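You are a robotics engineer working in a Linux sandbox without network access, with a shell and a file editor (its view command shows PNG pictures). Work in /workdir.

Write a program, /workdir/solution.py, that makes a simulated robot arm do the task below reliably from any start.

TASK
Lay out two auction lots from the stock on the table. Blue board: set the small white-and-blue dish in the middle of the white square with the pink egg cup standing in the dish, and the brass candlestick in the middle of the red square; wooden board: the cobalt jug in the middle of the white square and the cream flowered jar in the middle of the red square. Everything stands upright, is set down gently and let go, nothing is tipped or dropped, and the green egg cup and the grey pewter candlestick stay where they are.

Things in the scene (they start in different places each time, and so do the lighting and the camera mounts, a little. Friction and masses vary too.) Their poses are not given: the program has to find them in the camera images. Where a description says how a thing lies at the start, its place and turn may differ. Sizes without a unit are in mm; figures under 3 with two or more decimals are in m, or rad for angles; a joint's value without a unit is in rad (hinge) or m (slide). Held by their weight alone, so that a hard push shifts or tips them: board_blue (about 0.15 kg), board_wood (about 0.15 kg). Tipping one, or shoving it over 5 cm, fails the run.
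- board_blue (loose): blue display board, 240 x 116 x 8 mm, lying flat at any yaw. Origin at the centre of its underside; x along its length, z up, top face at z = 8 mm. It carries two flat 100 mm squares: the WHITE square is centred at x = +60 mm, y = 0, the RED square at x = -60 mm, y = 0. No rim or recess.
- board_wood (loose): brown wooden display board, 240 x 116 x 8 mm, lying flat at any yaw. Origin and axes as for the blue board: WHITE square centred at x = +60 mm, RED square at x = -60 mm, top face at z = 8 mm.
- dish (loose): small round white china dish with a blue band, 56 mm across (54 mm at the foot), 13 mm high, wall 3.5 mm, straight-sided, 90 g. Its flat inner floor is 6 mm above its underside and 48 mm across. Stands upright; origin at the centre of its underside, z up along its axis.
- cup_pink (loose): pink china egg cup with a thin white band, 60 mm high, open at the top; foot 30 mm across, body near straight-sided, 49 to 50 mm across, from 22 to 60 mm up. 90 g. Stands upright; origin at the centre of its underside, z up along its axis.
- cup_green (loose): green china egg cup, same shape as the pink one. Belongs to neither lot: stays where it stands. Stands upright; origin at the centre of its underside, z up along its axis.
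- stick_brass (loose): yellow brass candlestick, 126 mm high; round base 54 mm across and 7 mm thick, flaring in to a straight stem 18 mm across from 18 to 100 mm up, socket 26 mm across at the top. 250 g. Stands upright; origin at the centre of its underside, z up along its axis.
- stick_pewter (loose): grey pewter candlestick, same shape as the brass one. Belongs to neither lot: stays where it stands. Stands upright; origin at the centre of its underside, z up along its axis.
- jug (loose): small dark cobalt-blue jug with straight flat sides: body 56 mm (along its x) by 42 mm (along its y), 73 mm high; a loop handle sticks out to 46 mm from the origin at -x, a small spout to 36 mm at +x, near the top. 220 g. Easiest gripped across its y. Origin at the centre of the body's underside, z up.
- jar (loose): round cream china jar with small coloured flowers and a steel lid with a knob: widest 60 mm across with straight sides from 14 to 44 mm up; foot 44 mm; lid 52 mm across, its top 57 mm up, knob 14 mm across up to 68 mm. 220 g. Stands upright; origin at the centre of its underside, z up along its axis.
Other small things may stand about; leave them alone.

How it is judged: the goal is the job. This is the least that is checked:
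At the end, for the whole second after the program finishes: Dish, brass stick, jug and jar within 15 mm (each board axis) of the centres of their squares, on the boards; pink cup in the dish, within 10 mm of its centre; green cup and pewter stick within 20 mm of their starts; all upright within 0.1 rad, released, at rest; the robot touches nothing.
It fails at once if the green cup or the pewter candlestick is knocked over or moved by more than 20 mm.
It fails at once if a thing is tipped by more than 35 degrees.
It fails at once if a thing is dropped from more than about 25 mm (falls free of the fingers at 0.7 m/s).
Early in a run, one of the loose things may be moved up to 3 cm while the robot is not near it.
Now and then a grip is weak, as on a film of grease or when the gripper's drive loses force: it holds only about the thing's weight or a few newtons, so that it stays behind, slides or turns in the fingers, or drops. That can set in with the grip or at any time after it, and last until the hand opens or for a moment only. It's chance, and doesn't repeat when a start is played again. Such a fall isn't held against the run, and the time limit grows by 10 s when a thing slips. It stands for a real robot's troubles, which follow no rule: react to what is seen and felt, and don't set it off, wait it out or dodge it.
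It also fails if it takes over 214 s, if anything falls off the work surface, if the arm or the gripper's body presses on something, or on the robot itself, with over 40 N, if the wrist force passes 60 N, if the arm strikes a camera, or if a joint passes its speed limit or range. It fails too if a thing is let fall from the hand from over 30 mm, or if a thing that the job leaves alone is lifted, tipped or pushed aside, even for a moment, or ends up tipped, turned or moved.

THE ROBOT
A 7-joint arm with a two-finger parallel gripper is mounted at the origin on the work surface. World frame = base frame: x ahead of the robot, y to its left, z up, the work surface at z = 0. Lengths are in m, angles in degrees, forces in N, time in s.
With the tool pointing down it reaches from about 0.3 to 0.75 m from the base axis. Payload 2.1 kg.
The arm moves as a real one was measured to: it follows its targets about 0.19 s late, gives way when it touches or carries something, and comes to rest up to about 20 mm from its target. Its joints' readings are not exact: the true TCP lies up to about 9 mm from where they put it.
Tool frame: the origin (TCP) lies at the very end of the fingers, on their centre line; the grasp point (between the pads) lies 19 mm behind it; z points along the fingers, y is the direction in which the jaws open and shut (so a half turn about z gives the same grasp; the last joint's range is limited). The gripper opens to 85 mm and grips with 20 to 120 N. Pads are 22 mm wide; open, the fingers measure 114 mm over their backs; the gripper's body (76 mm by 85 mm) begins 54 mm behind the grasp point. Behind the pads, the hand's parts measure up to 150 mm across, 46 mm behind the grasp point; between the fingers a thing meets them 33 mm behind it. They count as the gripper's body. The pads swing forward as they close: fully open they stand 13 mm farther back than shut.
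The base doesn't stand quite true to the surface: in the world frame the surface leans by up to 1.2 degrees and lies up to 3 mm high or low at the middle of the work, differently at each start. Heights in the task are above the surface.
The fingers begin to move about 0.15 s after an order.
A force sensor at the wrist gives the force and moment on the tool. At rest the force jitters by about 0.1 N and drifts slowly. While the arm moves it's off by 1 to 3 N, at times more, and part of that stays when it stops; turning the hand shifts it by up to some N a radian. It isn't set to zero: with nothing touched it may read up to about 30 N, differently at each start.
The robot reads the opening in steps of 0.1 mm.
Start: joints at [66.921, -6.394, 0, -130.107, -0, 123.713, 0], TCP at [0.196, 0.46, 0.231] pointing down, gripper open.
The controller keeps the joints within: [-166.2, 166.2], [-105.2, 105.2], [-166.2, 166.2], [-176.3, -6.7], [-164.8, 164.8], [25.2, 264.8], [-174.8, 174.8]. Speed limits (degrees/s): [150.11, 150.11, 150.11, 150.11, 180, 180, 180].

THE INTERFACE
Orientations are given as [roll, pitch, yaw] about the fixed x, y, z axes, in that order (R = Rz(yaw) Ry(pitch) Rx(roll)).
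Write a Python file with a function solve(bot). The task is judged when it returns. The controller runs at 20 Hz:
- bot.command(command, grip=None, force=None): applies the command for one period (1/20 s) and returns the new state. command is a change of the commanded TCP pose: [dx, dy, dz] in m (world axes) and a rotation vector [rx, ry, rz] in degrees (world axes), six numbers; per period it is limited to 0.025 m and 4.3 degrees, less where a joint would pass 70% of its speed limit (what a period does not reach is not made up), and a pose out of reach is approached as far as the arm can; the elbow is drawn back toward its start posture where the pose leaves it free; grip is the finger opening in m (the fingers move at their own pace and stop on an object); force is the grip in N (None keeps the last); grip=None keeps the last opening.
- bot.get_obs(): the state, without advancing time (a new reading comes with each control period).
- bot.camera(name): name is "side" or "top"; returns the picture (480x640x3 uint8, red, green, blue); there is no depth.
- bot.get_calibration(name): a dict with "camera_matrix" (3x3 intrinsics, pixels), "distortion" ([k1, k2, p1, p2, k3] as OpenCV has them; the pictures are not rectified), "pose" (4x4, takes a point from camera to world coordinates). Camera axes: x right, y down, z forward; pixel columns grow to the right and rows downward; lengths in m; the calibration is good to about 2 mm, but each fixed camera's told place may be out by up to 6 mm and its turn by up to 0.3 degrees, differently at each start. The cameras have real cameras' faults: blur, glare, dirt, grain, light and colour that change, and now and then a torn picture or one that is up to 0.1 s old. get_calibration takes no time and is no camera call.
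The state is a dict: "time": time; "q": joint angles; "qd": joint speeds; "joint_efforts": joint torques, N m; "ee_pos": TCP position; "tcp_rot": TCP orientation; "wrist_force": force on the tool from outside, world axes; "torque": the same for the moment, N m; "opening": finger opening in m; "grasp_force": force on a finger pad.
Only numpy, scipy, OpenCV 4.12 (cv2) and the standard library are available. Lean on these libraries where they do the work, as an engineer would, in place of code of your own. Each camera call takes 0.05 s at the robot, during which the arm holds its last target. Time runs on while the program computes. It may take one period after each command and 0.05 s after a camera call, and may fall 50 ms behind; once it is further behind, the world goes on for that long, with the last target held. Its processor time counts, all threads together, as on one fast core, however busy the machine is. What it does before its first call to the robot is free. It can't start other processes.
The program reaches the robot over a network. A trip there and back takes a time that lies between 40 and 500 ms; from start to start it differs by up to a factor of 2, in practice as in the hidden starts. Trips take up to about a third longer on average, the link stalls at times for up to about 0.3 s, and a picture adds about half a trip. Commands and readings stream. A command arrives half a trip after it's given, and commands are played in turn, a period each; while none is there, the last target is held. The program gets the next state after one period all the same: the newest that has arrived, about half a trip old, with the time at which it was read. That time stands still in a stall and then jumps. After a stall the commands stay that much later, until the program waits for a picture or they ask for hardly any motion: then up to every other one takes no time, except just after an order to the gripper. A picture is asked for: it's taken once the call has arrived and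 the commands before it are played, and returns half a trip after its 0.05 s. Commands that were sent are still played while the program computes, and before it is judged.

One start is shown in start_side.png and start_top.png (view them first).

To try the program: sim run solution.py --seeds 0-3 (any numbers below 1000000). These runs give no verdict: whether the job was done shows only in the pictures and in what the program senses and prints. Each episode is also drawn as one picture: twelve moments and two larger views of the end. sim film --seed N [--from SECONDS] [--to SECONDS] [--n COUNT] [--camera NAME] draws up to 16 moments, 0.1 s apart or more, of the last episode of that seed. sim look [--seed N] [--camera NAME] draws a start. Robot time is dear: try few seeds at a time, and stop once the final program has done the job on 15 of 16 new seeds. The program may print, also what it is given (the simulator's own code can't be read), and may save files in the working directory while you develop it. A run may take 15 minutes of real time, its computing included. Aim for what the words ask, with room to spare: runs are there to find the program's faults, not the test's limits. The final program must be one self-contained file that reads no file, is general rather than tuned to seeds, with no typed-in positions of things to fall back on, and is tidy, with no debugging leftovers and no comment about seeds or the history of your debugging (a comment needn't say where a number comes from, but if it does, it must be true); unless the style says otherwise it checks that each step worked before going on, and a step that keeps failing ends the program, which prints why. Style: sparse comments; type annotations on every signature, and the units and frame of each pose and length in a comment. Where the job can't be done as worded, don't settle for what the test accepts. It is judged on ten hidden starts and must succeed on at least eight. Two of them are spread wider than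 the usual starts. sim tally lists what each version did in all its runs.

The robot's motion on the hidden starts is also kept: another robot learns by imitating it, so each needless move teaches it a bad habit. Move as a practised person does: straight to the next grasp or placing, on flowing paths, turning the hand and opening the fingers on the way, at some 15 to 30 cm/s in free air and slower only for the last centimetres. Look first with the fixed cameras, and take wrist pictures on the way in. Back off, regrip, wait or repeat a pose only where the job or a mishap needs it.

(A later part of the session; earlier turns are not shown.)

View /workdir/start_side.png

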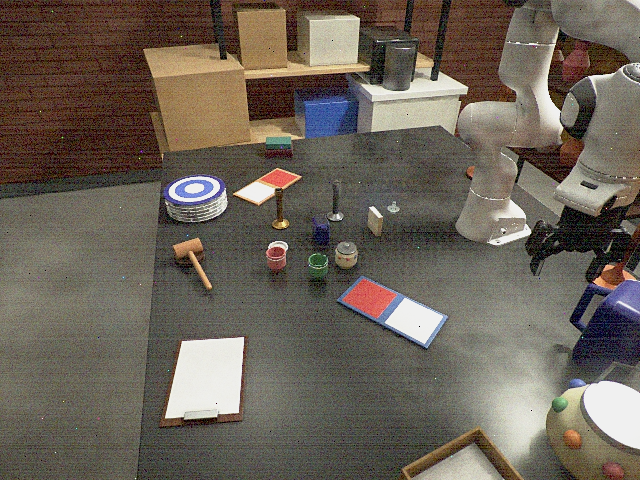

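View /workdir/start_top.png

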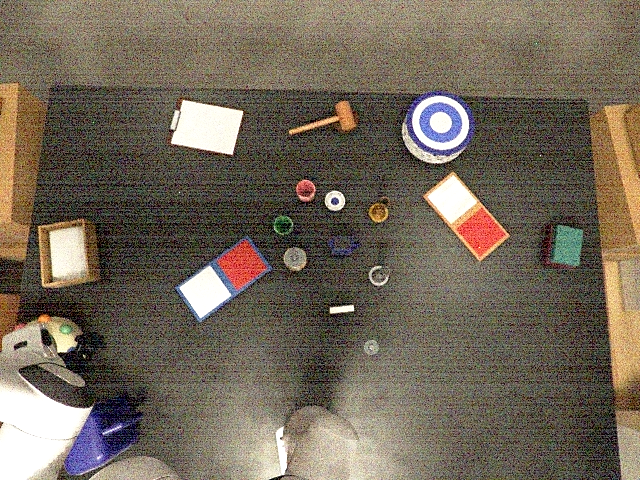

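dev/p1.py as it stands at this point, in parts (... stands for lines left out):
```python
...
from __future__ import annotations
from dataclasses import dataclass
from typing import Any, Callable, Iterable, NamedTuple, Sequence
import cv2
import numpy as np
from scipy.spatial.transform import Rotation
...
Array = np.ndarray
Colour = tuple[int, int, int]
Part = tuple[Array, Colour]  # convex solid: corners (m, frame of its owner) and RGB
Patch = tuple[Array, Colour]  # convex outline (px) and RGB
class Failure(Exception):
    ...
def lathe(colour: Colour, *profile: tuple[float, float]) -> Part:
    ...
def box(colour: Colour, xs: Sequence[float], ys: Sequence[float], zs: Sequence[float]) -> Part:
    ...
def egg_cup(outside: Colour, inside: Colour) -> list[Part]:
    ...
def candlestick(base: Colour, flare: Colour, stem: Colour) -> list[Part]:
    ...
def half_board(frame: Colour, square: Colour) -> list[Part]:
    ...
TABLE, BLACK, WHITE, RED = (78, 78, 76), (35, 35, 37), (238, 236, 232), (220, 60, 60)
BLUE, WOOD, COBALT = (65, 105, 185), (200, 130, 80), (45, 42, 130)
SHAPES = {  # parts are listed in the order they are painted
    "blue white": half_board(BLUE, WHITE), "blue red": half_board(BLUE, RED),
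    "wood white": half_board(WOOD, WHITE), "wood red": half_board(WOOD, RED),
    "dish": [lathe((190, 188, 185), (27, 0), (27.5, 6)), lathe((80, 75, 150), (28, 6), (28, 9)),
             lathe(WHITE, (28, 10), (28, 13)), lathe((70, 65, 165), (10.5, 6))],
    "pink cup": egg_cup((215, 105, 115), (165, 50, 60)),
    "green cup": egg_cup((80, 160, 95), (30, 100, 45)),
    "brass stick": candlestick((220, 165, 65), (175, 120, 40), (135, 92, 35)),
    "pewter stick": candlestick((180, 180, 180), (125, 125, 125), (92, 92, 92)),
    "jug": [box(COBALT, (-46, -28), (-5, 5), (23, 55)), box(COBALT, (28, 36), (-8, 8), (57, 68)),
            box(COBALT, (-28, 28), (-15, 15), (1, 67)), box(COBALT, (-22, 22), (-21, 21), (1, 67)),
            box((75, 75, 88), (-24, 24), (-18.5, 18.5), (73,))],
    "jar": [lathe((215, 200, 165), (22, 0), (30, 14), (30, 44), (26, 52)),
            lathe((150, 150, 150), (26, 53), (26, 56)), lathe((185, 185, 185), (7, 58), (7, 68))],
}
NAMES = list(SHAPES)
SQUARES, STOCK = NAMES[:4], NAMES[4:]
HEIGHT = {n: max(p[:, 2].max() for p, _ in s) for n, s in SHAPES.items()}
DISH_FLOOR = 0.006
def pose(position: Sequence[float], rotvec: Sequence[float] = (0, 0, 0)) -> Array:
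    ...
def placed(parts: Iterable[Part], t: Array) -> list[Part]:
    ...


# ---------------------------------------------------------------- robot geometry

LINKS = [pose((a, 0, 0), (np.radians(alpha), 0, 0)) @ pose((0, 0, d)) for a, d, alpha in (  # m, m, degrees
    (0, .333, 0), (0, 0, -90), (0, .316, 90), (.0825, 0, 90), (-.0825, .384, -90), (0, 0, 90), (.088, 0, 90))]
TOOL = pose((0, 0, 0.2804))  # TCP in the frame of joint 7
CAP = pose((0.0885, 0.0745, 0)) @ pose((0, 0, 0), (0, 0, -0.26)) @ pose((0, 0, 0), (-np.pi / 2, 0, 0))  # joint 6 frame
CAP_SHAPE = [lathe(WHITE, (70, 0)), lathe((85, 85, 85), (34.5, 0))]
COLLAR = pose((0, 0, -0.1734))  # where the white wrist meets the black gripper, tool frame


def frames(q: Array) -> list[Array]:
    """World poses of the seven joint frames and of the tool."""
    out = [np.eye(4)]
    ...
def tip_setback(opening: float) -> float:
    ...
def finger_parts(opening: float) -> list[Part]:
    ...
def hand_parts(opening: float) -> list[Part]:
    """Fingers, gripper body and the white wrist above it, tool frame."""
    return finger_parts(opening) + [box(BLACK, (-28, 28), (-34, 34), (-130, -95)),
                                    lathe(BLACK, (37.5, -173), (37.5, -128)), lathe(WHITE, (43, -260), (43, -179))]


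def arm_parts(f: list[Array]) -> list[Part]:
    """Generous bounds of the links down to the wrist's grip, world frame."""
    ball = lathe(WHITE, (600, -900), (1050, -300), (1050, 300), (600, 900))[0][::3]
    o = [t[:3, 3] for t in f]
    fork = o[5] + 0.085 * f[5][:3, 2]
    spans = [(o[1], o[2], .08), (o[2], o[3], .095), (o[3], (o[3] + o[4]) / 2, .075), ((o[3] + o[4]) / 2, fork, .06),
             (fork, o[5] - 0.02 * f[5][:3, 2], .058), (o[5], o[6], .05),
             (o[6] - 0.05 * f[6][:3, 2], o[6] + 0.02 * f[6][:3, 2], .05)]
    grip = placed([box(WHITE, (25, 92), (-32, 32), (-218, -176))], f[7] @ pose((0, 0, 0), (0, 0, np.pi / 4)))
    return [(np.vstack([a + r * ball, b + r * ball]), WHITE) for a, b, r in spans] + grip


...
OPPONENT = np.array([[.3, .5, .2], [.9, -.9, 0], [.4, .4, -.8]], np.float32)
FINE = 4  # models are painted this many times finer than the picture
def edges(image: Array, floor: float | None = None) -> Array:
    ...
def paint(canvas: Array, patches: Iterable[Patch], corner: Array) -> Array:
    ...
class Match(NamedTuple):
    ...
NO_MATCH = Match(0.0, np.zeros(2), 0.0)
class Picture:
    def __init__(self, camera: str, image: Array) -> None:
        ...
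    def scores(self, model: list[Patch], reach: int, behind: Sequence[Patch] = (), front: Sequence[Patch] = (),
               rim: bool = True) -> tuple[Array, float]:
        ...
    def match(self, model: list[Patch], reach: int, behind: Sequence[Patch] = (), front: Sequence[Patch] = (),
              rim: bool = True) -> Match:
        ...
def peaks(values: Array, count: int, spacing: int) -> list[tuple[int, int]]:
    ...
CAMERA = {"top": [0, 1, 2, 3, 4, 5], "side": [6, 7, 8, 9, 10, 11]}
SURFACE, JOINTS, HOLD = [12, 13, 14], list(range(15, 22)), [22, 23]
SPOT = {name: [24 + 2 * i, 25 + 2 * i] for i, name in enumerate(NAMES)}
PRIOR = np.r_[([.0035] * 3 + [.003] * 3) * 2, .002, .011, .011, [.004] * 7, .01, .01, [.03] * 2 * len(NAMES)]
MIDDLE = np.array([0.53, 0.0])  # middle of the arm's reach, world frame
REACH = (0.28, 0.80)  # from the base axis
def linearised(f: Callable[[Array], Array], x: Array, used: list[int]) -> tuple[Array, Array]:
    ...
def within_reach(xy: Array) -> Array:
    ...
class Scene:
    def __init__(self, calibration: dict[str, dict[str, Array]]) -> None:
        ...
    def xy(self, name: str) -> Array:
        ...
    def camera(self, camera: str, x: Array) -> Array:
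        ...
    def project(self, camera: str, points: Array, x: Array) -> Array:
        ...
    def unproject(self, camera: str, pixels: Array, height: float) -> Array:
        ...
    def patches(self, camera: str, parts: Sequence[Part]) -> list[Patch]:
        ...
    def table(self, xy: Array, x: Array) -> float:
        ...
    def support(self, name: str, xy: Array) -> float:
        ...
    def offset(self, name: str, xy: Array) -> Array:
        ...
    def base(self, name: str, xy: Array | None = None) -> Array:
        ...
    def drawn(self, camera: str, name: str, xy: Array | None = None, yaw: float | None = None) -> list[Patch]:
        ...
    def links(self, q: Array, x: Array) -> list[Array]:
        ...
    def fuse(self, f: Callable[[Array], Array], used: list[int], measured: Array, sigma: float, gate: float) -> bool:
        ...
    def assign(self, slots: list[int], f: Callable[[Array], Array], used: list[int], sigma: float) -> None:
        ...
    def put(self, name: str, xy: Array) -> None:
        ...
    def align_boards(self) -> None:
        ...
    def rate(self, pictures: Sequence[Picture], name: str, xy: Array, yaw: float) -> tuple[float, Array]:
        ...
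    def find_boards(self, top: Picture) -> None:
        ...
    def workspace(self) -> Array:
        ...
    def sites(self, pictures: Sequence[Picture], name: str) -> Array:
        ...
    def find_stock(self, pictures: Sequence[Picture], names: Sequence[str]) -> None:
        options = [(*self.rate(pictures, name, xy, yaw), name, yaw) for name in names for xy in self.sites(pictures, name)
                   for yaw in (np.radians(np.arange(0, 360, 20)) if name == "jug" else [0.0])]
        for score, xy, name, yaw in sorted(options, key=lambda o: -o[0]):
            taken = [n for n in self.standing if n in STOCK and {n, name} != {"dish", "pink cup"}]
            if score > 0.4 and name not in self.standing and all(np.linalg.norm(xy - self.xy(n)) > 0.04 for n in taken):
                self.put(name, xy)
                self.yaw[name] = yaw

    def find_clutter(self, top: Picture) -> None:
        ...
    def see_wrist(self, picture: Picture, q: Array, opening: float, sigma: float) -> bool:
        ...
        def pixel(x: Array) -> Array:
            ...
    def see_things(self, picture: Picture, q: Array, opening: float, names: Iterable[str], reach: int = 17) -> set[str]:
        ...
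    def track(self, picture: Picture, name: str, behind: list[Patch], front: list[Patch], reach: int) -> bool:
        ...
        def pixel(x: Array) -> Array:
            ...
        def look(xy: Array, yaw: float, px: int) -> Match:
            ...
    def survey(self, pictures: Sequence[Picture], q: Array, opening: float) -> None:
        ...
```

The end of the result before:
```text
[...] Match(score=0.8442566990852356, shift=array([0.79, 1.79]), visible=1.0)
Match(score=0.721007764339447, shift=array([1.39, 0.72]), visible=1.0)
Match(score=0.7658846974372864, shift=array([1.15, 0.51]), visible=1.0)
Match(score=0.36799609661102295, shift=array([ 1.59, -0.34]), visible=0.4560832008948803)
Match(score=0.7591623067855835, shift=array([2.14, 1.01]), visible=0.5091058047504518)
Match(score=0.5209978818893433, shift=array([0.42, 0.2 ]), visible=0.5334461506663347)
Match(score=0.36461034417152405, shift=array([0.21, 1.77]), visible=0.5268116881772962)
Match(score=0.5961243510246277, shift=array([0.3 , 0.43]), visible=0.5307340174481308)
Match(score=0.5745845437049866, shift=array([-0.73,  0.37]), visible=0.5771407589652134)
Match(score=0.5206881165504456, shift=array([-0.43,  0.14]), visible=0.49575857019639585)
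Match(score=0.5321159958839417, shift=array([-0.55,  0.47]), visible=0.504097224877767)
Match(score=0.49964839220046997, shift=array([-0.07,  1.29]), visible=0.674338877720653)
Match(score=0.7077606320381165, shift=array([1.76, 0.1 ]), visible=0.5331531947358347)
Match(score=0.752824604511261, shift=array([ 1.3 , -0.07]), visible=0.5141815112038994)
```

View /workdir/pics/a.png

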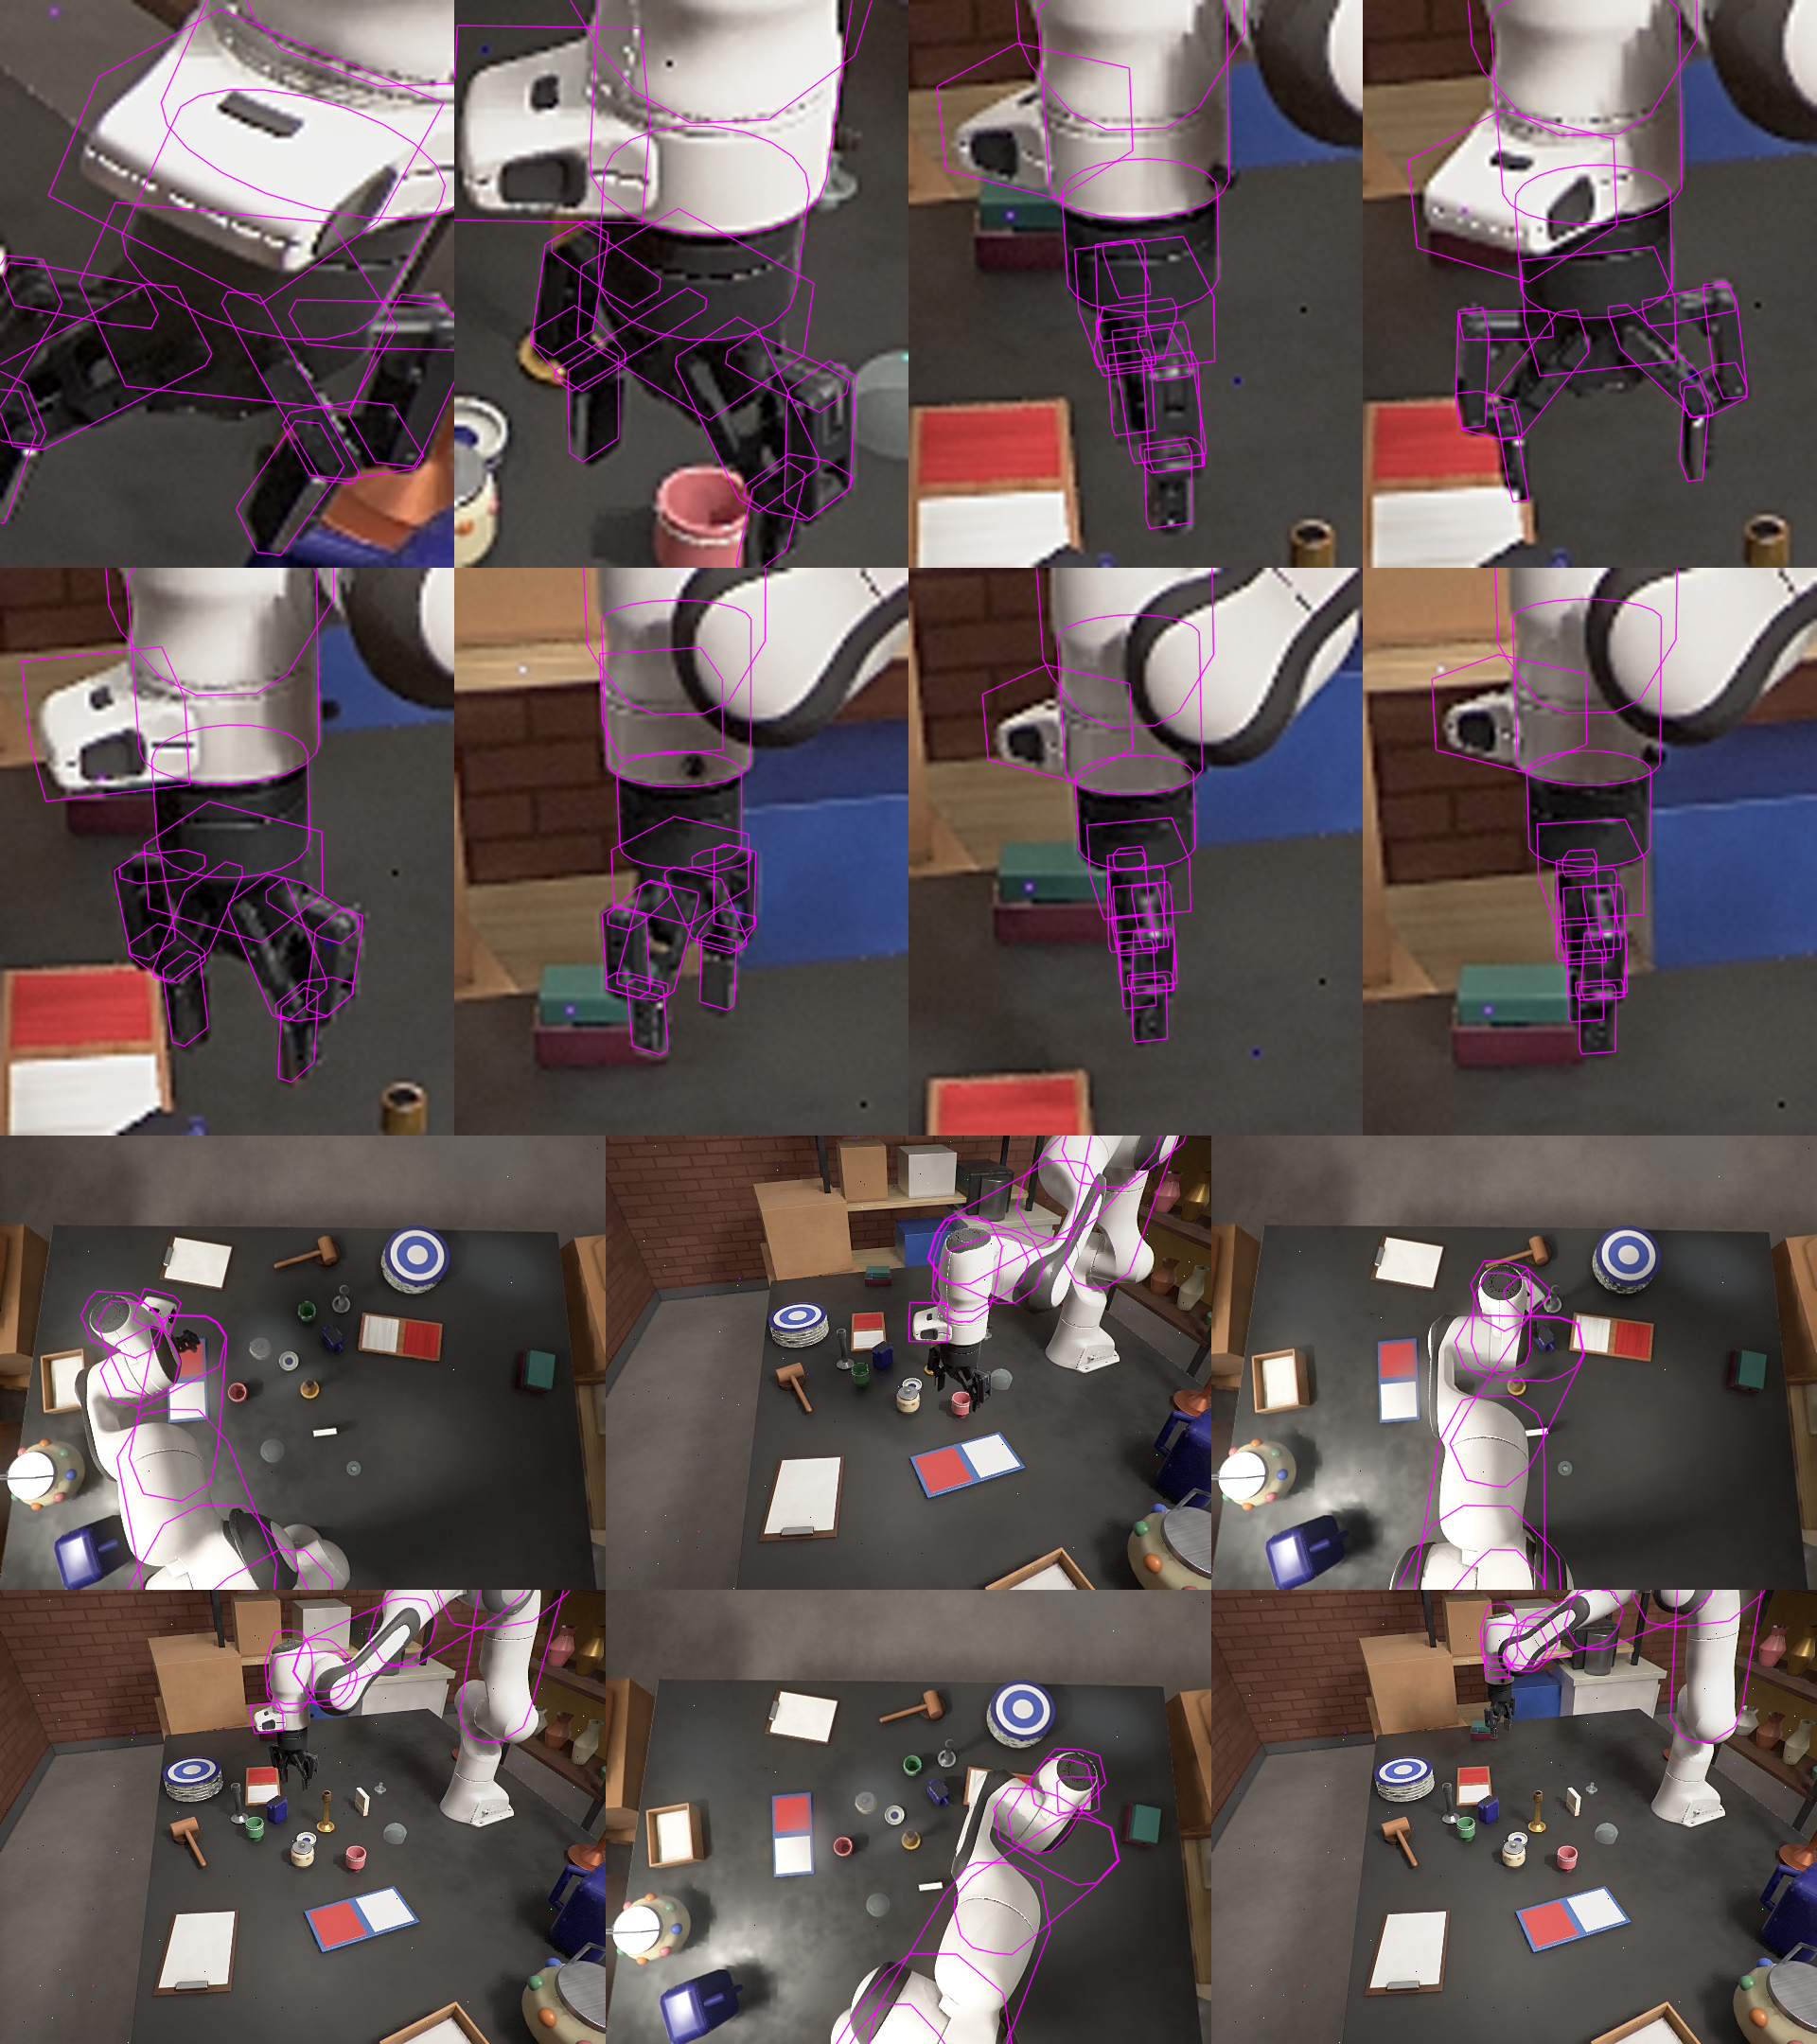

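```bash
cd /workdir; python3 - <<'E'
s=open('dev/p1.py').read()
s=s.replace("o[5] + 0.085 * f[5][:3, 2]","o[5] - 0.075 * f[5][:3, 2]").replace("(fork, o[5] - 0.02 * f[5][:3, 2], .058)","(fork, o[5] + 0.02 * f[5][:3, 2], .058)")
s=s.replace("pose((0.0885, 0.0745, 0))","pose((0.088, 0.071, 0))").replace("(85, 85, 85), (34.5, 0)","(85, 85, 85), (34, 0)")
s=s.replace("box(BLACK, (-28, 28), (-34, 34), (-130, -95))","lathe(BLACK, (35, -128), (28, -105), (16, -90))")
s=s.replace("if score > 0.4 and name","if score > 0.55 and name")
s=s.replace("""picture, q: Array, opening: float, sigma""","XX")
s+='''

# ---------------------------------------------------------------- planning

class Item(NamedTuple):
    goal: str  # what it is centred on
    width: float  # between the pads
    tips: tuple[float, ...]  # heights of the finger tips above its underside, best first
    outline: tuple[float, float, float]  # half length, half width and rounding, tool frame


ITEMS = {  # in order of preference
    "brass stick": Item("blue red", 0.026, (0.092,), (0, 0, 0.027)),
    "jug": Item("wood white", 0.042, (0.040, 0.052), (0.046, 0.021, 0)),
    "jar": Item("wood red", 0.060, (0.023, 0.031), (0, 0, 0.032)),
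    "dish": Item("blue white", 0.056, (0.002,), (0, 0, 0.028)),
    "pink cup": Item("dish", 0.050, (0.030, 0.042), (0, 0, 0.026)),
}
CUP_POSTS, STICK_POSTS = [(0, .026, .060)], [(0, .027, .012), (0, .013, .126)]
POSTS = {  # bounding cylinders: x in the thing's frame, radius, top
    "dish": [(0, .028, .013)], "pink cup": CUP_POSTS, "green cup": CUP_POSTS, "brass stick": STICK_POSTS,
    "pewter stick": STICK_POSTS, "jar": [(0, .032, .057), (0, .008, .068)],
    "jug": [(-.013, .025, .073), (.013, .025, .073), (-.039, .008, .062)],
}
CLUTTER_HEIGHT = 0.075  # assumed
PERIOD = 0.05  # s
SPEED, ACCELERATION, TURN_SPEED = 0.30, 0.9, np.radians(75)  # peaks, per s
HEADROOM = 0.025
CREEP = 0.025  # m/s


def posts(scene: Scene, without: Sequence[str] = (), clutter: bool = True) -> Array:
    """Obstacles as rows of world x, y, radius, world z of the top."""
    rows = [(*xy, 0.008, scene.table(xy, scene.x) + CLUTTER_HEIGHT) for xy in scene.clutter if clutter]
    for name in set(scene.standing) & set(STOCK) - set(without):
        (x, y, z), yaw = scene.base(name), scene.yaw[name]
        rows += [(x + d * np.cos(yaw), y + d * np.sin(yaw), r, z + top) for d, r, top in POSTS[name]]
    return np.array(rows).reshape(-1, 4)


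def board_posts(scene: Scene) -> Array:
    """The boards as obstacles, in the form of `posts`."""
    grid = np.array([(x, y, 0.008, 1) for x in np.linspace(-.048, .048, 6) for y in np.linspace(-.046, .046, 6)])
    tops = np.vstack([grid @ pose(scene.base(s), (0, 0, scene.yaw[s]))[:3].T for s in SQUARES])
    return np.insert(tops, 2, 0.014, axis=1)


def hand_slabs(opening: float) -> Array:
    """The hand as rows of half x, half y (tool frame), rounding, and the underside's height above the TCP."""
    y, back = opening / 2, tip_setback(opening)
    return np.array([(.011, y + .0145, 0, back), (.019, y + .022, 0, back + .036),
                     (.015, max(y + .033, .066), 0, back + .045), (.018, .023, .020, .073)])


def gaps(poses: Array, slabs: Array, obstacles: Array) -> Array:
    """Horizontal distances [pose, slab, obstacle]; poses are rows of world x, y, z, yaw of the TCP."""
    d = obstacles[None, :, :2] - poses[:, None, :2]
    c, s = np.cos(poses[:, 3:]), np.sin(poses[:, 3:])
    u = abs(c * d[..., 0] + s * d[..., 1])[:, None] - slabs[:, :1]
    v = abs(c * d[..., 1] - s * d[..., 0])[:, None] - slabs[:, 1:2]
    return np.hypot(np.maximum(u, 0), np.maximum(v, 0)) - slabs[:, 2:3] - obstacles[:, 2]


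def clearance(poses: Array, slabs: Array, obstacles: Array) -> Array:
    """Least distance to an obstacle on the way straight down to each pose (world x, y, z, yaw)."""
    above = poses[:, 2, None, None] + slabs[:, 3:] - obstacles[:, 3] - 0.004
    return np.maximum(gaps(poses, slabs, obstacles), above).min((1, 2), initial=0.1)


def safe_height(poses: Array, slabs: Array, obstacles: Array, margin: Array | float) -> Array:
    """World z at which the TCP clears all that is within `margin` of the hand, for each pose."""
    near = gaps(poses, slabs, obstacles) < np.reshape(margin, (-1, 1, 1))
    return np.where(near, obstacles[:, 3] - slabs[:, 3:] + HEADROOM, -1).max((1, 2), initial=-1)


def ease(t: Array) -> Array:
    return (1 - np.cos(np.pi * np.clip(t, 0, 1))) / 2


def unease(s: Array) -> Array:
    return np.arccos(1 - 2 * np.clip(s, 0, 1)) / np.pi


def duration(distance: float, speed: float = SPEED) -> float:
    """Seconds for an eased move."""
    return max(np.pi / 2 * distance / speed, np.pi * np.sqrt(distance / 2 / ACCELERATION), PERIOD)


def route(start: Array, goal: Array, slabs: Array, obstacles: Array, floor: float, margin: float) -> Array:
    """One pose per period (world x, y, z, yaw): rise, cross and descend, blended as far as obstacles allow."""
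    move = goal - start
    normal = np.array([-move[1], move[0], 0, 0])

    def track(s: Array, bow: float) -> Array:
        return start + np.outer(s, move) + np.outer(4 * bow * s * (1 - s), normal)

    s, options = ease(np.linspace(0, 1, 41)), []
    sweep = np.hypot(*move[:2]) + 0.07 * abs(move[3])
    to_end = np.minimum(s, 1 - s) * sweep
    for bow in (0, -0.12, 0.12, -0.25, 0.25):
        poses = track(s, bow)
        radius = np.hypot(poses[:, 0], poses[:, 1])
        if bow and (radius.min() < min(0.36, *radius[[0, -1]]) or radius.max() > max(0.72, *radius[[0, -1]])):
            continue
        need = np.maximum(safe_height(poses, slabs, obstacles, np.minimum(margin, 0.012 + 0.6 * to_end)),
                          floor - np.maximum(0.012 - 0.5 * to_end, 0))
        need[to_end < 0.0015] = -1
        length = np.linalg.norm(np.diff(poses[:, :2], axis=0), axis=1).sum()
        options.append((length + 2 * max(need.max(), start[2], goal[2]), bow, need, length))
    _, bow, need, length = min(options, key=lambda o: o[0])
    cruise = max(need.max(), start[2], goal[2])
    rise, fall = cruise - start[2] + 1e-9, cruise - goal[2] + 1e-9
    t_rise, t_fall = duration(rise, 0.22), duration(fall, 0.16)
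    t_cross = max(duration(length), np.pi / 2 * abs(move[3]) / TURN_SPEED)
    times = np.linspace(0, t_cross, len(s))
    cross_at = max(0.0, (t_rise * unease((need - start[2]) / rise) - times).max())
    low = need > goal[2]
    fall_at = (cross_at + times - t_fall * unease((cruise - need) / fall))[low].max(initial=0)
    fall_at = max(fall_at, cross_at + t_cross - t_fall, t_rise)
    t = np.arange(PERIOD, fall_at + t_fall + PERIOD, PERIOD)
    path = track(ease((t - cross_at) / t_cross), bow)
    path[:, 2] = start[2] + rise * ease(t / t_rise) - fall * ease((t - fall_at) / t_fall)
    return path


def line(start: Array, goal: Array, speed: float) -> Array:
    """One pose per period (x, y, z, yaw) on an eased straight move."""
    total = max(duration(np.linalg.norm((goal - start)[:3]), speed), np.pi / 2 * abs(goal[3] - start[3]) / TURN_SPEED)
    return start + np.outer(ease(np.arange(PERIOD, total + PERIOD, PERIOD) / total), goal - start)


def wrist_angle(poses: Array) -> Array:
    """Roughly the last joint's angle at each pose (world x, y, z, yaw)."""
    return np.arctan2(poses[:, 1], poses[:, 0]) - poses[:, 3]


def turn_cost(poses: Array, yaw: float) -> Array:
    wrist = abs(wrist_angle(poses))
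    return 0.035 * abs(poses[:, 3] - yaw) + 0.05 * np.maximum(wrist - 1.6, 0) + 1e6 * (wrist > 2.6)


def risk(room: Array | float) -> Array:
    return np.exp(-np.asarray(room) / 0.004)


@dataclass
class Grasp:
    name: str
    pose: Array  # world x, y, z, yaw of the TCP
    opening: float
    room: float  # to the nearest neighbour
    cost: float


def plan_grasp(scene: Scene, name: str, yaw: float) -> Grasp:
    """The best grasp for a hand that now has this world yaw."""
    item, base, options = ITEMS[name], scene.base(name), []
    known = np.vstack([posts(scene, [name], clutter=False), board_posts(scene)])
    known = known[known[:, 3] > base[2] + 0.002]
    everything = posts(scene, [name])
    yaws = (scene.yaw[name] + np.pi * np.arange(-4, 5)) if name == "jug" else yaw + np.radians(np.arange(-180, 180, 5))
    for depth, tips in enumerate(item.tips):
        poses = np.c_[np.tile(base + (0, 0, tips - tip_setback(item.width)), (len(yaws), 1)), yaws]
        for gap in (0.016, 0.0125, 0.009, 0.006):
            opening = min(item.width + 2 * gap, 0.085)
            slabs = hand_slabs(opening)
            room = clearance(poses, slabs, known)
            cost = (2 * risk(room) + 0.1 * risk(clearance(poses, slabs, everything)) + risk((opening - item.width) / 2)
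                    + 0.1 * depth + turn_cost(poses, yaw))
            i = np.argmin(cost)
            options.append(Grasp(name, poses[i], opening, room[i], cost[i]))
    return min(options, key=lambda g: g.cost)


def tool_pose(p: Array) -> Array:
    """4x4 pose of a downward tool from its x, y, z, yaw."""
    return pose(p[:3], (0, 0, p[3])) @ np.diag([1.0, -1, -1, 1])


# ---------------------------------------------------------------- moving

STIFFNESS = np.diag([750.0] * 3 + [15.0] * 3)  # estimated at the flange, world axes: N/m and N m/rad
JOINT_STIFFNESS = np.diag([40.0, 30, 25, 35, 25, 10])  # N m/rad
STICTION = np.array([0.6, 1.3, 1.2, 0.7, 0.75, 0.5])  # N m
DRIVEN = [0, 1, 3, 4, 5, 6]  # joint 3 is left to the controller


def jacobian(f: list[Array], point: Array) -> Array:
    """Twist of a world point on the hand per turn of each driven joint."""
    axes, origins = np.array([f[i][:3, 2] for i in DRIVEN]), np.array([f[i][:3, 3] for i in DRIVEN])
    return np.hstack([np.cross(axes, point - origins), axes]).T


class Arm:
    """Streams poses (x, y, z, yaw of the TCP, as the joints read it), making up for stiction and sag."""

    def __init__(self, bot: Any) -> None:
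        self.bot, self.obs = bot, bot.get_obs()
        self.target = np.r_[self.obs["ee_pos"], np.radians(self.obs["tcp_rot"][2])]
        self.sent = tool_pose(self.target)
        self.trim, self.drag = np.zeros(4), np.zeros(6)
        self.history = [np.r_[self.target, self.trim]] * 40
        self.forces = [np.array(self.obs["wrist_force"])] * 40
        self.grip, self.lag = 0.085, 8  # lag: periods from a command to the reading that shows it

    @property
    def q(self) -> Array:
        return np.radians(self.obs["q"])

    @property
    def force(self) -> Array:
        """N, world axes."""
        return np.mean(self.forces[-2:], 0)

    def error(self, wanted: Array) -> Array:
        turn = wanted[3] - np.radians(self.obs["tcp_rot"][2])
        return np.r_[wanted[:3] - self.obs["ee_pos"], (turn + np.pi) % (2 * np.pi) - np.pi]

    def step(self, target: Array, trim: bool = True) -> None:
        f = frames(self.q)
        tip, flange = jacobian(f, f[7][:3, 3]), jacobian(f, (f[7] @ COLLAR)[:3, 3])
        move = target - self.target
        self.drag = np.clip(self.drag + np.linalg.solve(tip, np.r_[move[:3], 0, 0, move[3]]) / 0.004, -1, 1)
        lead = tip @ np.linalg.solve(flange.T @ STIFFNESS @ flange + JOINT_STIFFNESS, STICTION * self.drag)
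        if trim:
            past = np.array(self.history[-self.lag - 4:-self.lag + 4])
            travel = np.ptp(past[:, :4], axis=0)
            travel[:2] = np.hypot(*travel[:2])
            calm = 1 / (1 + (travel / (0.004, 0.004, 0.003, 0.02)) ** 2)
            under_way = self.trim - past[:, 4:].mean(0)
            self.trim = self.trim + 0.35 * calm * (self.error(past[:, :4].mean(0)) - 0.7 * under_way)
            self.trim = np.clip(self.trim * np.where(travel > (0.04, 0.04, 1, 0.3), 0.9, 1), -TRIM_LIMIT, TRIM_LIMIT)
        wanted = tool_pose(target + self.trim)
        shift = wanted[:3, 3] + lead[:3] - self.sent[:3, 3]
        turn = (Rotation.from_rotvec(lead[3:]) * Rotation.from_matrix(wanted[:3, :3] @ self.sent[:3, :3].T)).as_rotvec()
        shift *= min(1, 0.024 / (np.linalg.norm(shift) + 1e-12))
        turn *= min(1, np.radians(4.2) / (np.linalg.norm(turn) + 1e-12))
        self.sent = pose(self.sent[:3, 3] + shift, turn) @ pose(-self.sent[:3, 3]) @ self.sent
        self.obs = self.bot.command([*shift, *np.degrees(turn)], grip=self.grip, force=GRIP_FORCE)
        self.target = target
        self.history = self.history[1:] + [np.r_[target, self.trim]]
        self.forces = self.forces[1:] + [np.array(self.obs["wrist_force"])]

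    def settle(self, sideways: float, vertical: float, seconds: float) -> None:
        for _ in range(round(seconds / PERIOD)):
            error = self.error(self.target)
            if np.hypot(*error[:2]) < sideways and abs(error[2]) < vertical:
                return
            self.step(self.target)

    def image(self, camera: str) -> Array:
        before = self.obs["time"]
        image = self.bot.camera(camera)
        self.obs = self.bot.get_obs()
        waited = min(round((self.obs["time"] - before) / PERIOD), 20)
        self.history = self.history[waited:] + self.history[-1:] * waited
        self.forces = self.forces[waited:] + [np.array(self.obs["wrist_force"])] * waited
        return image


TRIM_LIMIT = np.array([0.02, 0.02, 0.02, 0.06])
GRIP_FORCE = 45.0  # N


# ---------------------------------------------------------------- the job

class Mishap(Exception):
    """A step went wrong and can be tried again."""


class Job:
    def __init__(self, bot: Any) -> None:
        self.arm = Arm(bot)
        self.scene = Scene({camera: bot.get_calibration(camera) for camera in CAMERA})
        self.lookout = self.arm.target.copy()  # a pose that hides nothing: world x, y, z, yaw
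        self.attempts = dict.fromkeys(ITEMS, 0)
        self.unseen: set[str] = set()  # let go, and not seen since
        self.held: str | None = None
        self.held_yaw = 0.0  # of the held thing, relative to the hand
        self.calibrated = False

    # ---- looking

    def steady_pictures(self, count: int) -> list[Picture]:
        """Top and side pictures, each averaged over several."""
        stacks, times = {camera: [] for camera in CAMERA}, []
        for _ in range(count):
            for camera, stack in stacks.items():
                stack.append(self.arm.image(camera))
                times.append(self.arm.obs["time"])
        trip = (np.median(np.diff(times)) - PERIOD) / 1.5
        self.arm.lag = int(np.clip(round((trip + 0.19) / PERIOD), 5, 16))
        return [Picture(camera, np.uint8(np.mean(stack, 0))) for camera, stack in stacks.items()]

    def look(self, cameras: Sequence[str], names: Iterable[str] = NAMES, still: bool = True) -> set[str]:
        """Update the named things, and with the arm still, the calibration too."""
        shots = [(camera, self.arm.image(camera), self.arm.q, self.arm.obs["opening"]) for camera in cameras]
        seen = set()
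        for camera, image, q, opening in shots:
            picture = Picture(camera, image)
            if still:
                self.scene.see_wrist(picture, q, opening, 0.6)
            seen |= self.scene.see_things(picture, q, opening, names)
        self.unseen -= seen
        return seen

    def survey(self) -> None:
        for _ in range(3):
            pictures = self.steady_pictures(2)
            self.scene.survey(pictures, self.arm.q, self.arm.obs["opening"])
            missing = [name for name in NAMES if name not in self.scene.standing]
            if not missing:
                return
        raise Failure(f"cannot find: {', '.join(missing)}")

    def search(self, name: str, guesses: Sequence[Array]) -> None:
        """Find a thing that is not where it should be: near the guesses (world x, y), or else anywhere."""
        scene = self.scene
        for xy in guesses:
            scene.put(name, xy)
            if name in self.look(["side", "top"], [name], still=False):
                return
        if name in scene.standing:
            scene.standing.remove(name)
        self.rise(0.17)
        self.travel(self.lookout)
        for _ in range(2):
            scene.find_stock(self.steady_pictures(2), [name])
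            if name in self.look(["top", "side"], still=False):
                return
        raise Failure(f"the {name} is not standing anywhere within reach")

    # ---- moving in the world frame

    def reading_error(self, p: Array) -> Array:
        """True minus read x, y, z, yaw of the TCP at about this pose."""
        q, wanted = self.arm.q, tool_pose(p)
        for _ in range(5):
            f = frames(q)
            turn = Rotation.from_matrix(wanted[:3, :3] @ f[7][:3, :3].T).as_rotvec()
            q[DRIVEN] += np.clip(np.linalg.solve(jacobian(f, f[7][:3, 3]), np.r_[p[:3] - f[7][:3, 3], turn]), -0.7, 0.7)
        return np.r_[(self.scene.links(q, self.scene.x)[7] - frames(q)[7])[:3, 3], 0]

    def here(self) -> Array:
        """World x, y, z, yaw that the TCP has been sent to."""
        return self.arm.target + self.reading_error(self.arm.target)

    def follow(self, path: Array, limit: float = 12.0, opening: float | None = None, above: float = -1.0) -> None:
        """Play a world path that starts `here`, watching the grip and the force (N). Sets `opening` above a world z."""
        arm, rest = self.arm, self.arm.force
        first, last = self.reading_error(arm.target), self.reading_error(path[-1])
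        for i, p in enumerate(path):
            if opening is not None and (p[2] > above or i > len(path) // 2):
                arm.grip = opening
            arm.step(p - first - (last - first) * (i + 1) / len(path))
            self.check_grip()
            if np.linalg.norm(arm.force - rest) > limit and np.linalg.norm(arm.force - self.free_force) > limit:
                arm.step(arm.target - arm.error(arm.target) * (0, 0, 1, 0), trim=False)
                raise Mishap("bumped into something")

    def check_grip(self) -> None:
        if self.held and self.arm.obs["opening"] < 0.008:
            raise Mishap("it slipped out of the fingers")

    def slabs(self, opening: float) -> Array:
        """The hand and what it holds, in the form of `hand_slabs`."""
        if not self.held:
            return hand_slabs(opening)
        return np.vstack([hand_slabs(opening), (*ITEMS[self.held].outline, -self.scene.x[HOLD[1]])])

    def path_to(self, goal: Array, opening: float) -> Array:
        """Route from here to a world x, y, z, yaw."""
        start, slabs = self.here(), self.slabs(opening)
        floor = max(self.scene.table(p[:2], self.scene.x) for p in (start, goal)) + 0.014 + HEADROOM - slabs[:, 3].min()
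        return route(start, goal, slabs, posts(self.scene), floor, 0.022 if self.held else 0.035)

    def travel(self, goal: Array, opening: float | None = None) -> None:
        """Go to a world x, y, z, yaw with an empty hand."""
        path = self.path_to(goal, max(self.arm.grip, opening or 0))
        self.follow(path, opening=opening, above=path[:, 2].max() - HEADROOM)

    def rise(self, z: float) -> None:
        """Straight up to a world z."""
        start = self.here()
        if z > start[2]:
            self.follow(line(start, np.r_[start[:2], z, start[3]], 0.2), limit=40)

    # ---- picking and placing

    def hover(self, grasp: Grasp) -> Array:
        """World x, y, z, yaw above a grasp, clear of the thing and its neighbours."""
        p = grasp.pose.copy()
        p[2] = safe_height(p[None], hand_slabs(grasp.opening), posts(self.scene), 0.03)[0]
        return p

    def pick(self, grasp: Grasp) -> None:
        arm, scene, name = self.arm, self.scene, grasp.name
        self.travel(self.hover(grasp), grasp.opening)
        if self.calibrated:
            self.look(["side"], STOCK, still=False)
        else:
            arm.settle(0.004, 0.006, 0.4)
            self.look(["top", "side"])
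            self.calibrated = True
        self.free_force = arm.force
        grasp = plan_grasp(scene, name, grasp.pose[3])
        if grasp.room < 0.001:
            raise Mishap("no room for the fingers")
        start = self.here()
        arm.grip = grasp.opening
        if np.hypot(*(grasp.pose - start)[:2]) > 0.012 or abs(grasp.pose[3] - start[3]) > 0.2:
            self.travel(self.hover(grasp))
            start = self.here()
        path = line(start, grasp.pose, 0.12)
        across = ease(np.arange(1, len(path) + 1) / min(7, len(path)))
        path[:, [0, 1, 3]] = (start + np.outer(across, grasp.pose - start))[:, [0, 1, 3]]
        self.follow(path, limit=7)
        arm.settle(0.0025, 0.0015 if name == "dish" else 0.005, 1.2)
        self.close(name)

    def close(self, name: str) -> None:
        arm, scene = self.arm, self.scene
        scene.standing.remove(name)
        arm.grip = 0.0
        arm.step(arm.target, trim=False)
        self.look(["top"], [n for n in NAMES if n in SQUARES or n in self.unseen])
        for _ in range(25):
            before = arm.obs
            arm.step(arm.target, trim=False)
            if arm.obs["time"] > before["time"] and before["opening"] - arm.obs["opening"] < 0.0004 and (
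                    arm.obs["grasp_force"] > 10):
                break
        if abs(arm.obs["opening"] - ITEMS[name].width) > 0.005:
            scene.standing.append(name)
            raise Mishap(f"the fingers closed to {1000 * arm.obs['opening']:.0f} mm")
        q, support = arm.q, scene.support(name, scene.xy(name))

        def in_hand(x: Array) -> Array:
            xy = x[SPOT[name]]
            return np.linalg.solve(scene.links(q, x)[7], np.r_[xy, scene.table(xy, x) + support, 1])[[0, 2]]

        scene.assign(HOLD, in_hand, SURFACE + JOINTS + SPOT[name], 0.0008)
        self.held, self.held_yaw = name, np.pi * round((scene.yaw[name] - arm.target[3]) / np.pi)

    def plan_place(self, name: str) -> tuple[Array, float]:
        """World x, y, z, yaw of the TCP when the held thing stands on its goal, and the opening to let go with."""
        scene, item, yaw = self.scene, ITEMS[name], self.arm.target[3]
        opening, yaws = min(item.width + 0.024, 0.085), yaw + np.radians(np.arange(-180, 180, 5))
        out, down = scene.x[HOLD]
        poses = np.c_[scene.base(name, scene.xy(item.goal)) + np.c_[-out * np.cos(yaws), -out * np.sin(yaws),
                                                                   np.full(len(yaws), down)], yaws]
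        room = clearance(poses, self.slabs(opening), posts(scene, [item.goal], clutter=False))
        cost = 2 * risk(room - 0.006) + 0.1 * risk(clearance(poses, hand_slabs(opening), posts(scene, [item.goal])))
        i = np.argmin(cost + turn_cost(poses, yaw))
        if room[i] < 0:
            raise Failure(f"no room to set the {name} down")
        return poses[i], opening

    def place(self, name: str) -> None:
        goal, opening = self.plan_place(name)
        path = self.path_to(goal + (0, 0, 0.010, 0), ITEMS[name].width)
        self.follow(path[:-1])
        self.touch_down(goal)
        self.let_go(name, opening)

    def touch_down(self, goal: Array) -> None:
        """Lower slowly until the held thing bears on what is under it; `goal` is the expected world pose."""
        arm = self.arm
        goal = goal - self.reading_error(goal)
        while True:
            rest = np.median(arm.forces[-14:-4], 0)
            z = arm.target[2] - CREEP * PERIOD
            arm.step(np.r_[goal[:2], z, goal[3]])
            self.check_grip()
            low = arm.obs["ee_pos"][2] < goal[2] + 0.008
            if arm.force[2] - rest[2] > (3 if low else 5) or arm.force[2] - self.free_force[2] > 7:
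                return
            if z < goal[2] - 0.035:
                raise Mishap("felt nothing under it")

    def let_go(self, name: str, opening: float) -> None:
        arm, scene = self.arm, self.scene
        q = arm.q

        def underside(x: Array) -> Array:
            return (scene.links(q, x)[7] @ (x[HOLD[0]], 0, x[HOLD[1]], 1))[:3]

        def height(x: Array) -> Array:
            return underside(x)[2:] - scene.table(underside(x)[:2], x)

        support = scene.support(name, underside(scene.x)[:2])
        scene.fuse(height, SURFACE + JOINTS + HOLD, np.array([support]), 0.0012, 3)
        scene.assign(SPOT[name], lambda x: underside(x)[:2], JOINTS + HOLD, 0.001)
        scene.yaw[name] = arm.target[3] + self.held_yaw
        self.held, arm.grip = None, opening
        arm.trim[2] = arm.history[-arm.lag][6]
        arm.step(np.r_[arm.target[:2], arm.obs["ee_pos"][2], arm.target[3]], trim=False)
        self.look(["top"], [n for n in NAMES if n != name])
        for _ in range(30):
            if arm.obs["opening"] > opening - 0.008:
                break
            arm.step(arm.target, trim=False)
        else:
            raise Failure("the fingers do not open")
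        scene.standing.append(name)
        self.unseen.add(name)

    def recover(self, name: str, origin: Array) -> None:
        """Get the hand free after a mishap and find the thing, last seen at the world x, y `origin`."""
        arm, scene = self.arm, self.scene
        guesses = [origin]
        if self.held and arm.obs["opening"] > 0.008:
            self.touch_down(np.r_[self.here()[:2], scene.base(name, self.here()[:2])[2] + scene.x[HOLD[1]], arm.target[3]])
            self.let_go(name, min(ITEMS[name].width + 0.024, 0.085))
            guesses = [scene.xy(name)]
        elif self.held:
            guesses.append(np.array(arm.obs["ee_pos"][:2]))
        self.held = None
        if arm.grip == 0:
            arm.grip = min(ITEMS[name].width + 0.024, 0.085)
            for _ in range(8):
                arm.step(arm.target, trim=False)
        self.rise(scene.base(name, origin)[2] + HEIGHT[name] + 2 * HEADROOM)
        self.search(name, guesses)

    # ---- the whole

    def miss(self, name: str) -> float:
        """Distance from the centre of its goal."""
        return float(np.linalg.norm(self.scene.xy(name) - self.scene.xy(ITEMS[name].goal)))

    def remaining(self) -> list[str]:
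        covered = self.miss("pink cup") < 0.02
        return [n for n in ITEMS if self.miss(n) > (0.008 if n == "pink cup" else 0.011) and not (n == "dish" and covered)]

    def next_grasp(self) -> Grasp:
        todo = self.remaining()
        grasps = [plan_grasp(self.scene, n, self.arm.target[3]) for n in todo if ITEMS[n].goal not in todo]
        return next((g for g in grasps if g.room > 0.012), max(grasps, key=lambda g: g.room))

    def confirm(self) -> None:
        """Draw the hand away and see that what was let go stands there."""
        top = max(self.scene.base(n)[2] + HEIGHT[n] for n in self.unseen)
        self.rise(top + 2 * HEADROOM)
        self.look(["side"], still=False)
        for name in sorted(self.unseen):
            self.search(name, [self.scene.xy(name)])

    def run(self) -> None:
        self.survey()
        self.free_force = self.arm.force
        while self.remaining() or self.unseen:
            if not self.remaining():
                self.confirm()
                continue
            grasp = self.next_grasp()
            name = grasp.name
            if grasp.room < 0.001:
                raise Failure(f"no room for the fingers around the {name}")
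            if self.attempts[name] == 4:
                raise Failure(f"the {name} is not in place after four tries")
            self.attempts[name] += 1
            try:
                self.pick(grasp)
                self.place(name)
            except Mishap as mishap:
                print(f"{name}: {mishap}")
                self.recover(name, self.scene.xy(name))
        if self.miss("dish") > 0.014:
            raise Failure("the dish is off the centre of its square")


def solve(bot: Any) -> None:
    job = Job(bot)
    try:
        job.run()
    except (Failure, Mishap) as failure:
        print(f"Stopped: {failure}")
    else:
        print("Done; mm off centre:", ", ".join(f"{name} {1000 * job.miss(name):.0f}" for name in ITEMS))
'''
open('solution.py','w').write(s)
E
cat > dev/tail.py <<'E'


# ======== dev logging
import pickle, time as _time, traceback
_solve = solve
class _Bot:
    def __init__(s,b): s.b=b; s.steps=[]; s.pics=[]; s.job=None; s.ev=[]
    def get_obs(s): return s.b.get_obs()
    def get_calibration(s,n): return s.b.get_calibration(n)
    def camera(s,n):
        im=s.b.camera(n); s.pics.append((n,im,s.b.get_obs(),len(s.steps),s.job.scene.x.copy(),dict(s.job.scene.yaw),list(s.job.scene.standing))); return im
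    def command(s,c,grip=None,force=None):
        o=s.b.command(c,grip=grip,force=force); a=s.job.arm
        s.steps.append([o,None,a.trim.copy(),a.drag.copy(),grip,a.sent.copy(),s.job.held]); return o
def solve(bot):
    B=_Bot(bot)
    def wrap(cls,n):
        f=getattr(cls,n)
        def g(self,*a,**k):
            if cls is Job: B.job=self
            t=B.job.arm.obs['time']
            r=f(self,*a,**k)
            if n=='step': B.steps[-1][1]=self.target.copy()
            elif n=='put': B.ev.append((n,t,t,len(B.steps),(a[0],a[1].copy())))
            elif n=='see_wrist': B.ev.append((n,t,t,len(B.steps),(a[0].camera,r)))
            else: B.ev.append((n,t,B.job.arm.obs['time'],len(B.steps),r if n=='look' else [(x.name,x.pose,x.opening,x.room) if isinstance(x,Grasp) else x for x in a]))
            return r
        setattr(cls,n,g)
    for n in('run','survey','look','pick','close','touch_down','let_go','recover','search'): wrap(Job,n)
    wrap(Arm,'step');wrap(Scene,'put');wrap(Scene,'see_wrist')
    try: _solve(B)
    finally:
        tag='%d'%(int(abs(B.job.scene.calibration['top']['pose'][:3,3]).sum()*1e6)%100000)
        fn=f'/workdir/logs/{int(_time.time())}_{tag}.pkl'
        pickle.dump(dict(steps=B.steps,pics=B.pics,ev=B.ev,cal=B.job.scene.calibration,x=B.job.scene.x,lag=B.job.arm.lag),open(fn,'wb'));print('log',fn)
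E
mkdir -p logs; cat > dev/go.sh <<'E'
cd /workdir; cat solution.py dev/tail.py > dev/logged.py; sim run dev/logged.py --seeds $1
E
time bash dev/go.sh 0
```

```text
seed 0: ran (45.33 s, 1.68 s of it while the program computed)
  peaks (forces smoothed over 0.04 s; joint_speed as a share of its limit): {'wrist_N': 16.86, 'joint_speed': 0.23}
  printed:
    Done; mm off centre: brass stick 3, jug 5, jar 6, dish 1, pink cup 0
    log /workdir/logs/1799221128_17351.pkl
seed 0 drawn, picture: /workdir/pics/film_14_0.png
1 run

real	1m17.543s
user	0m0.044s
sys	0m0.017s
```

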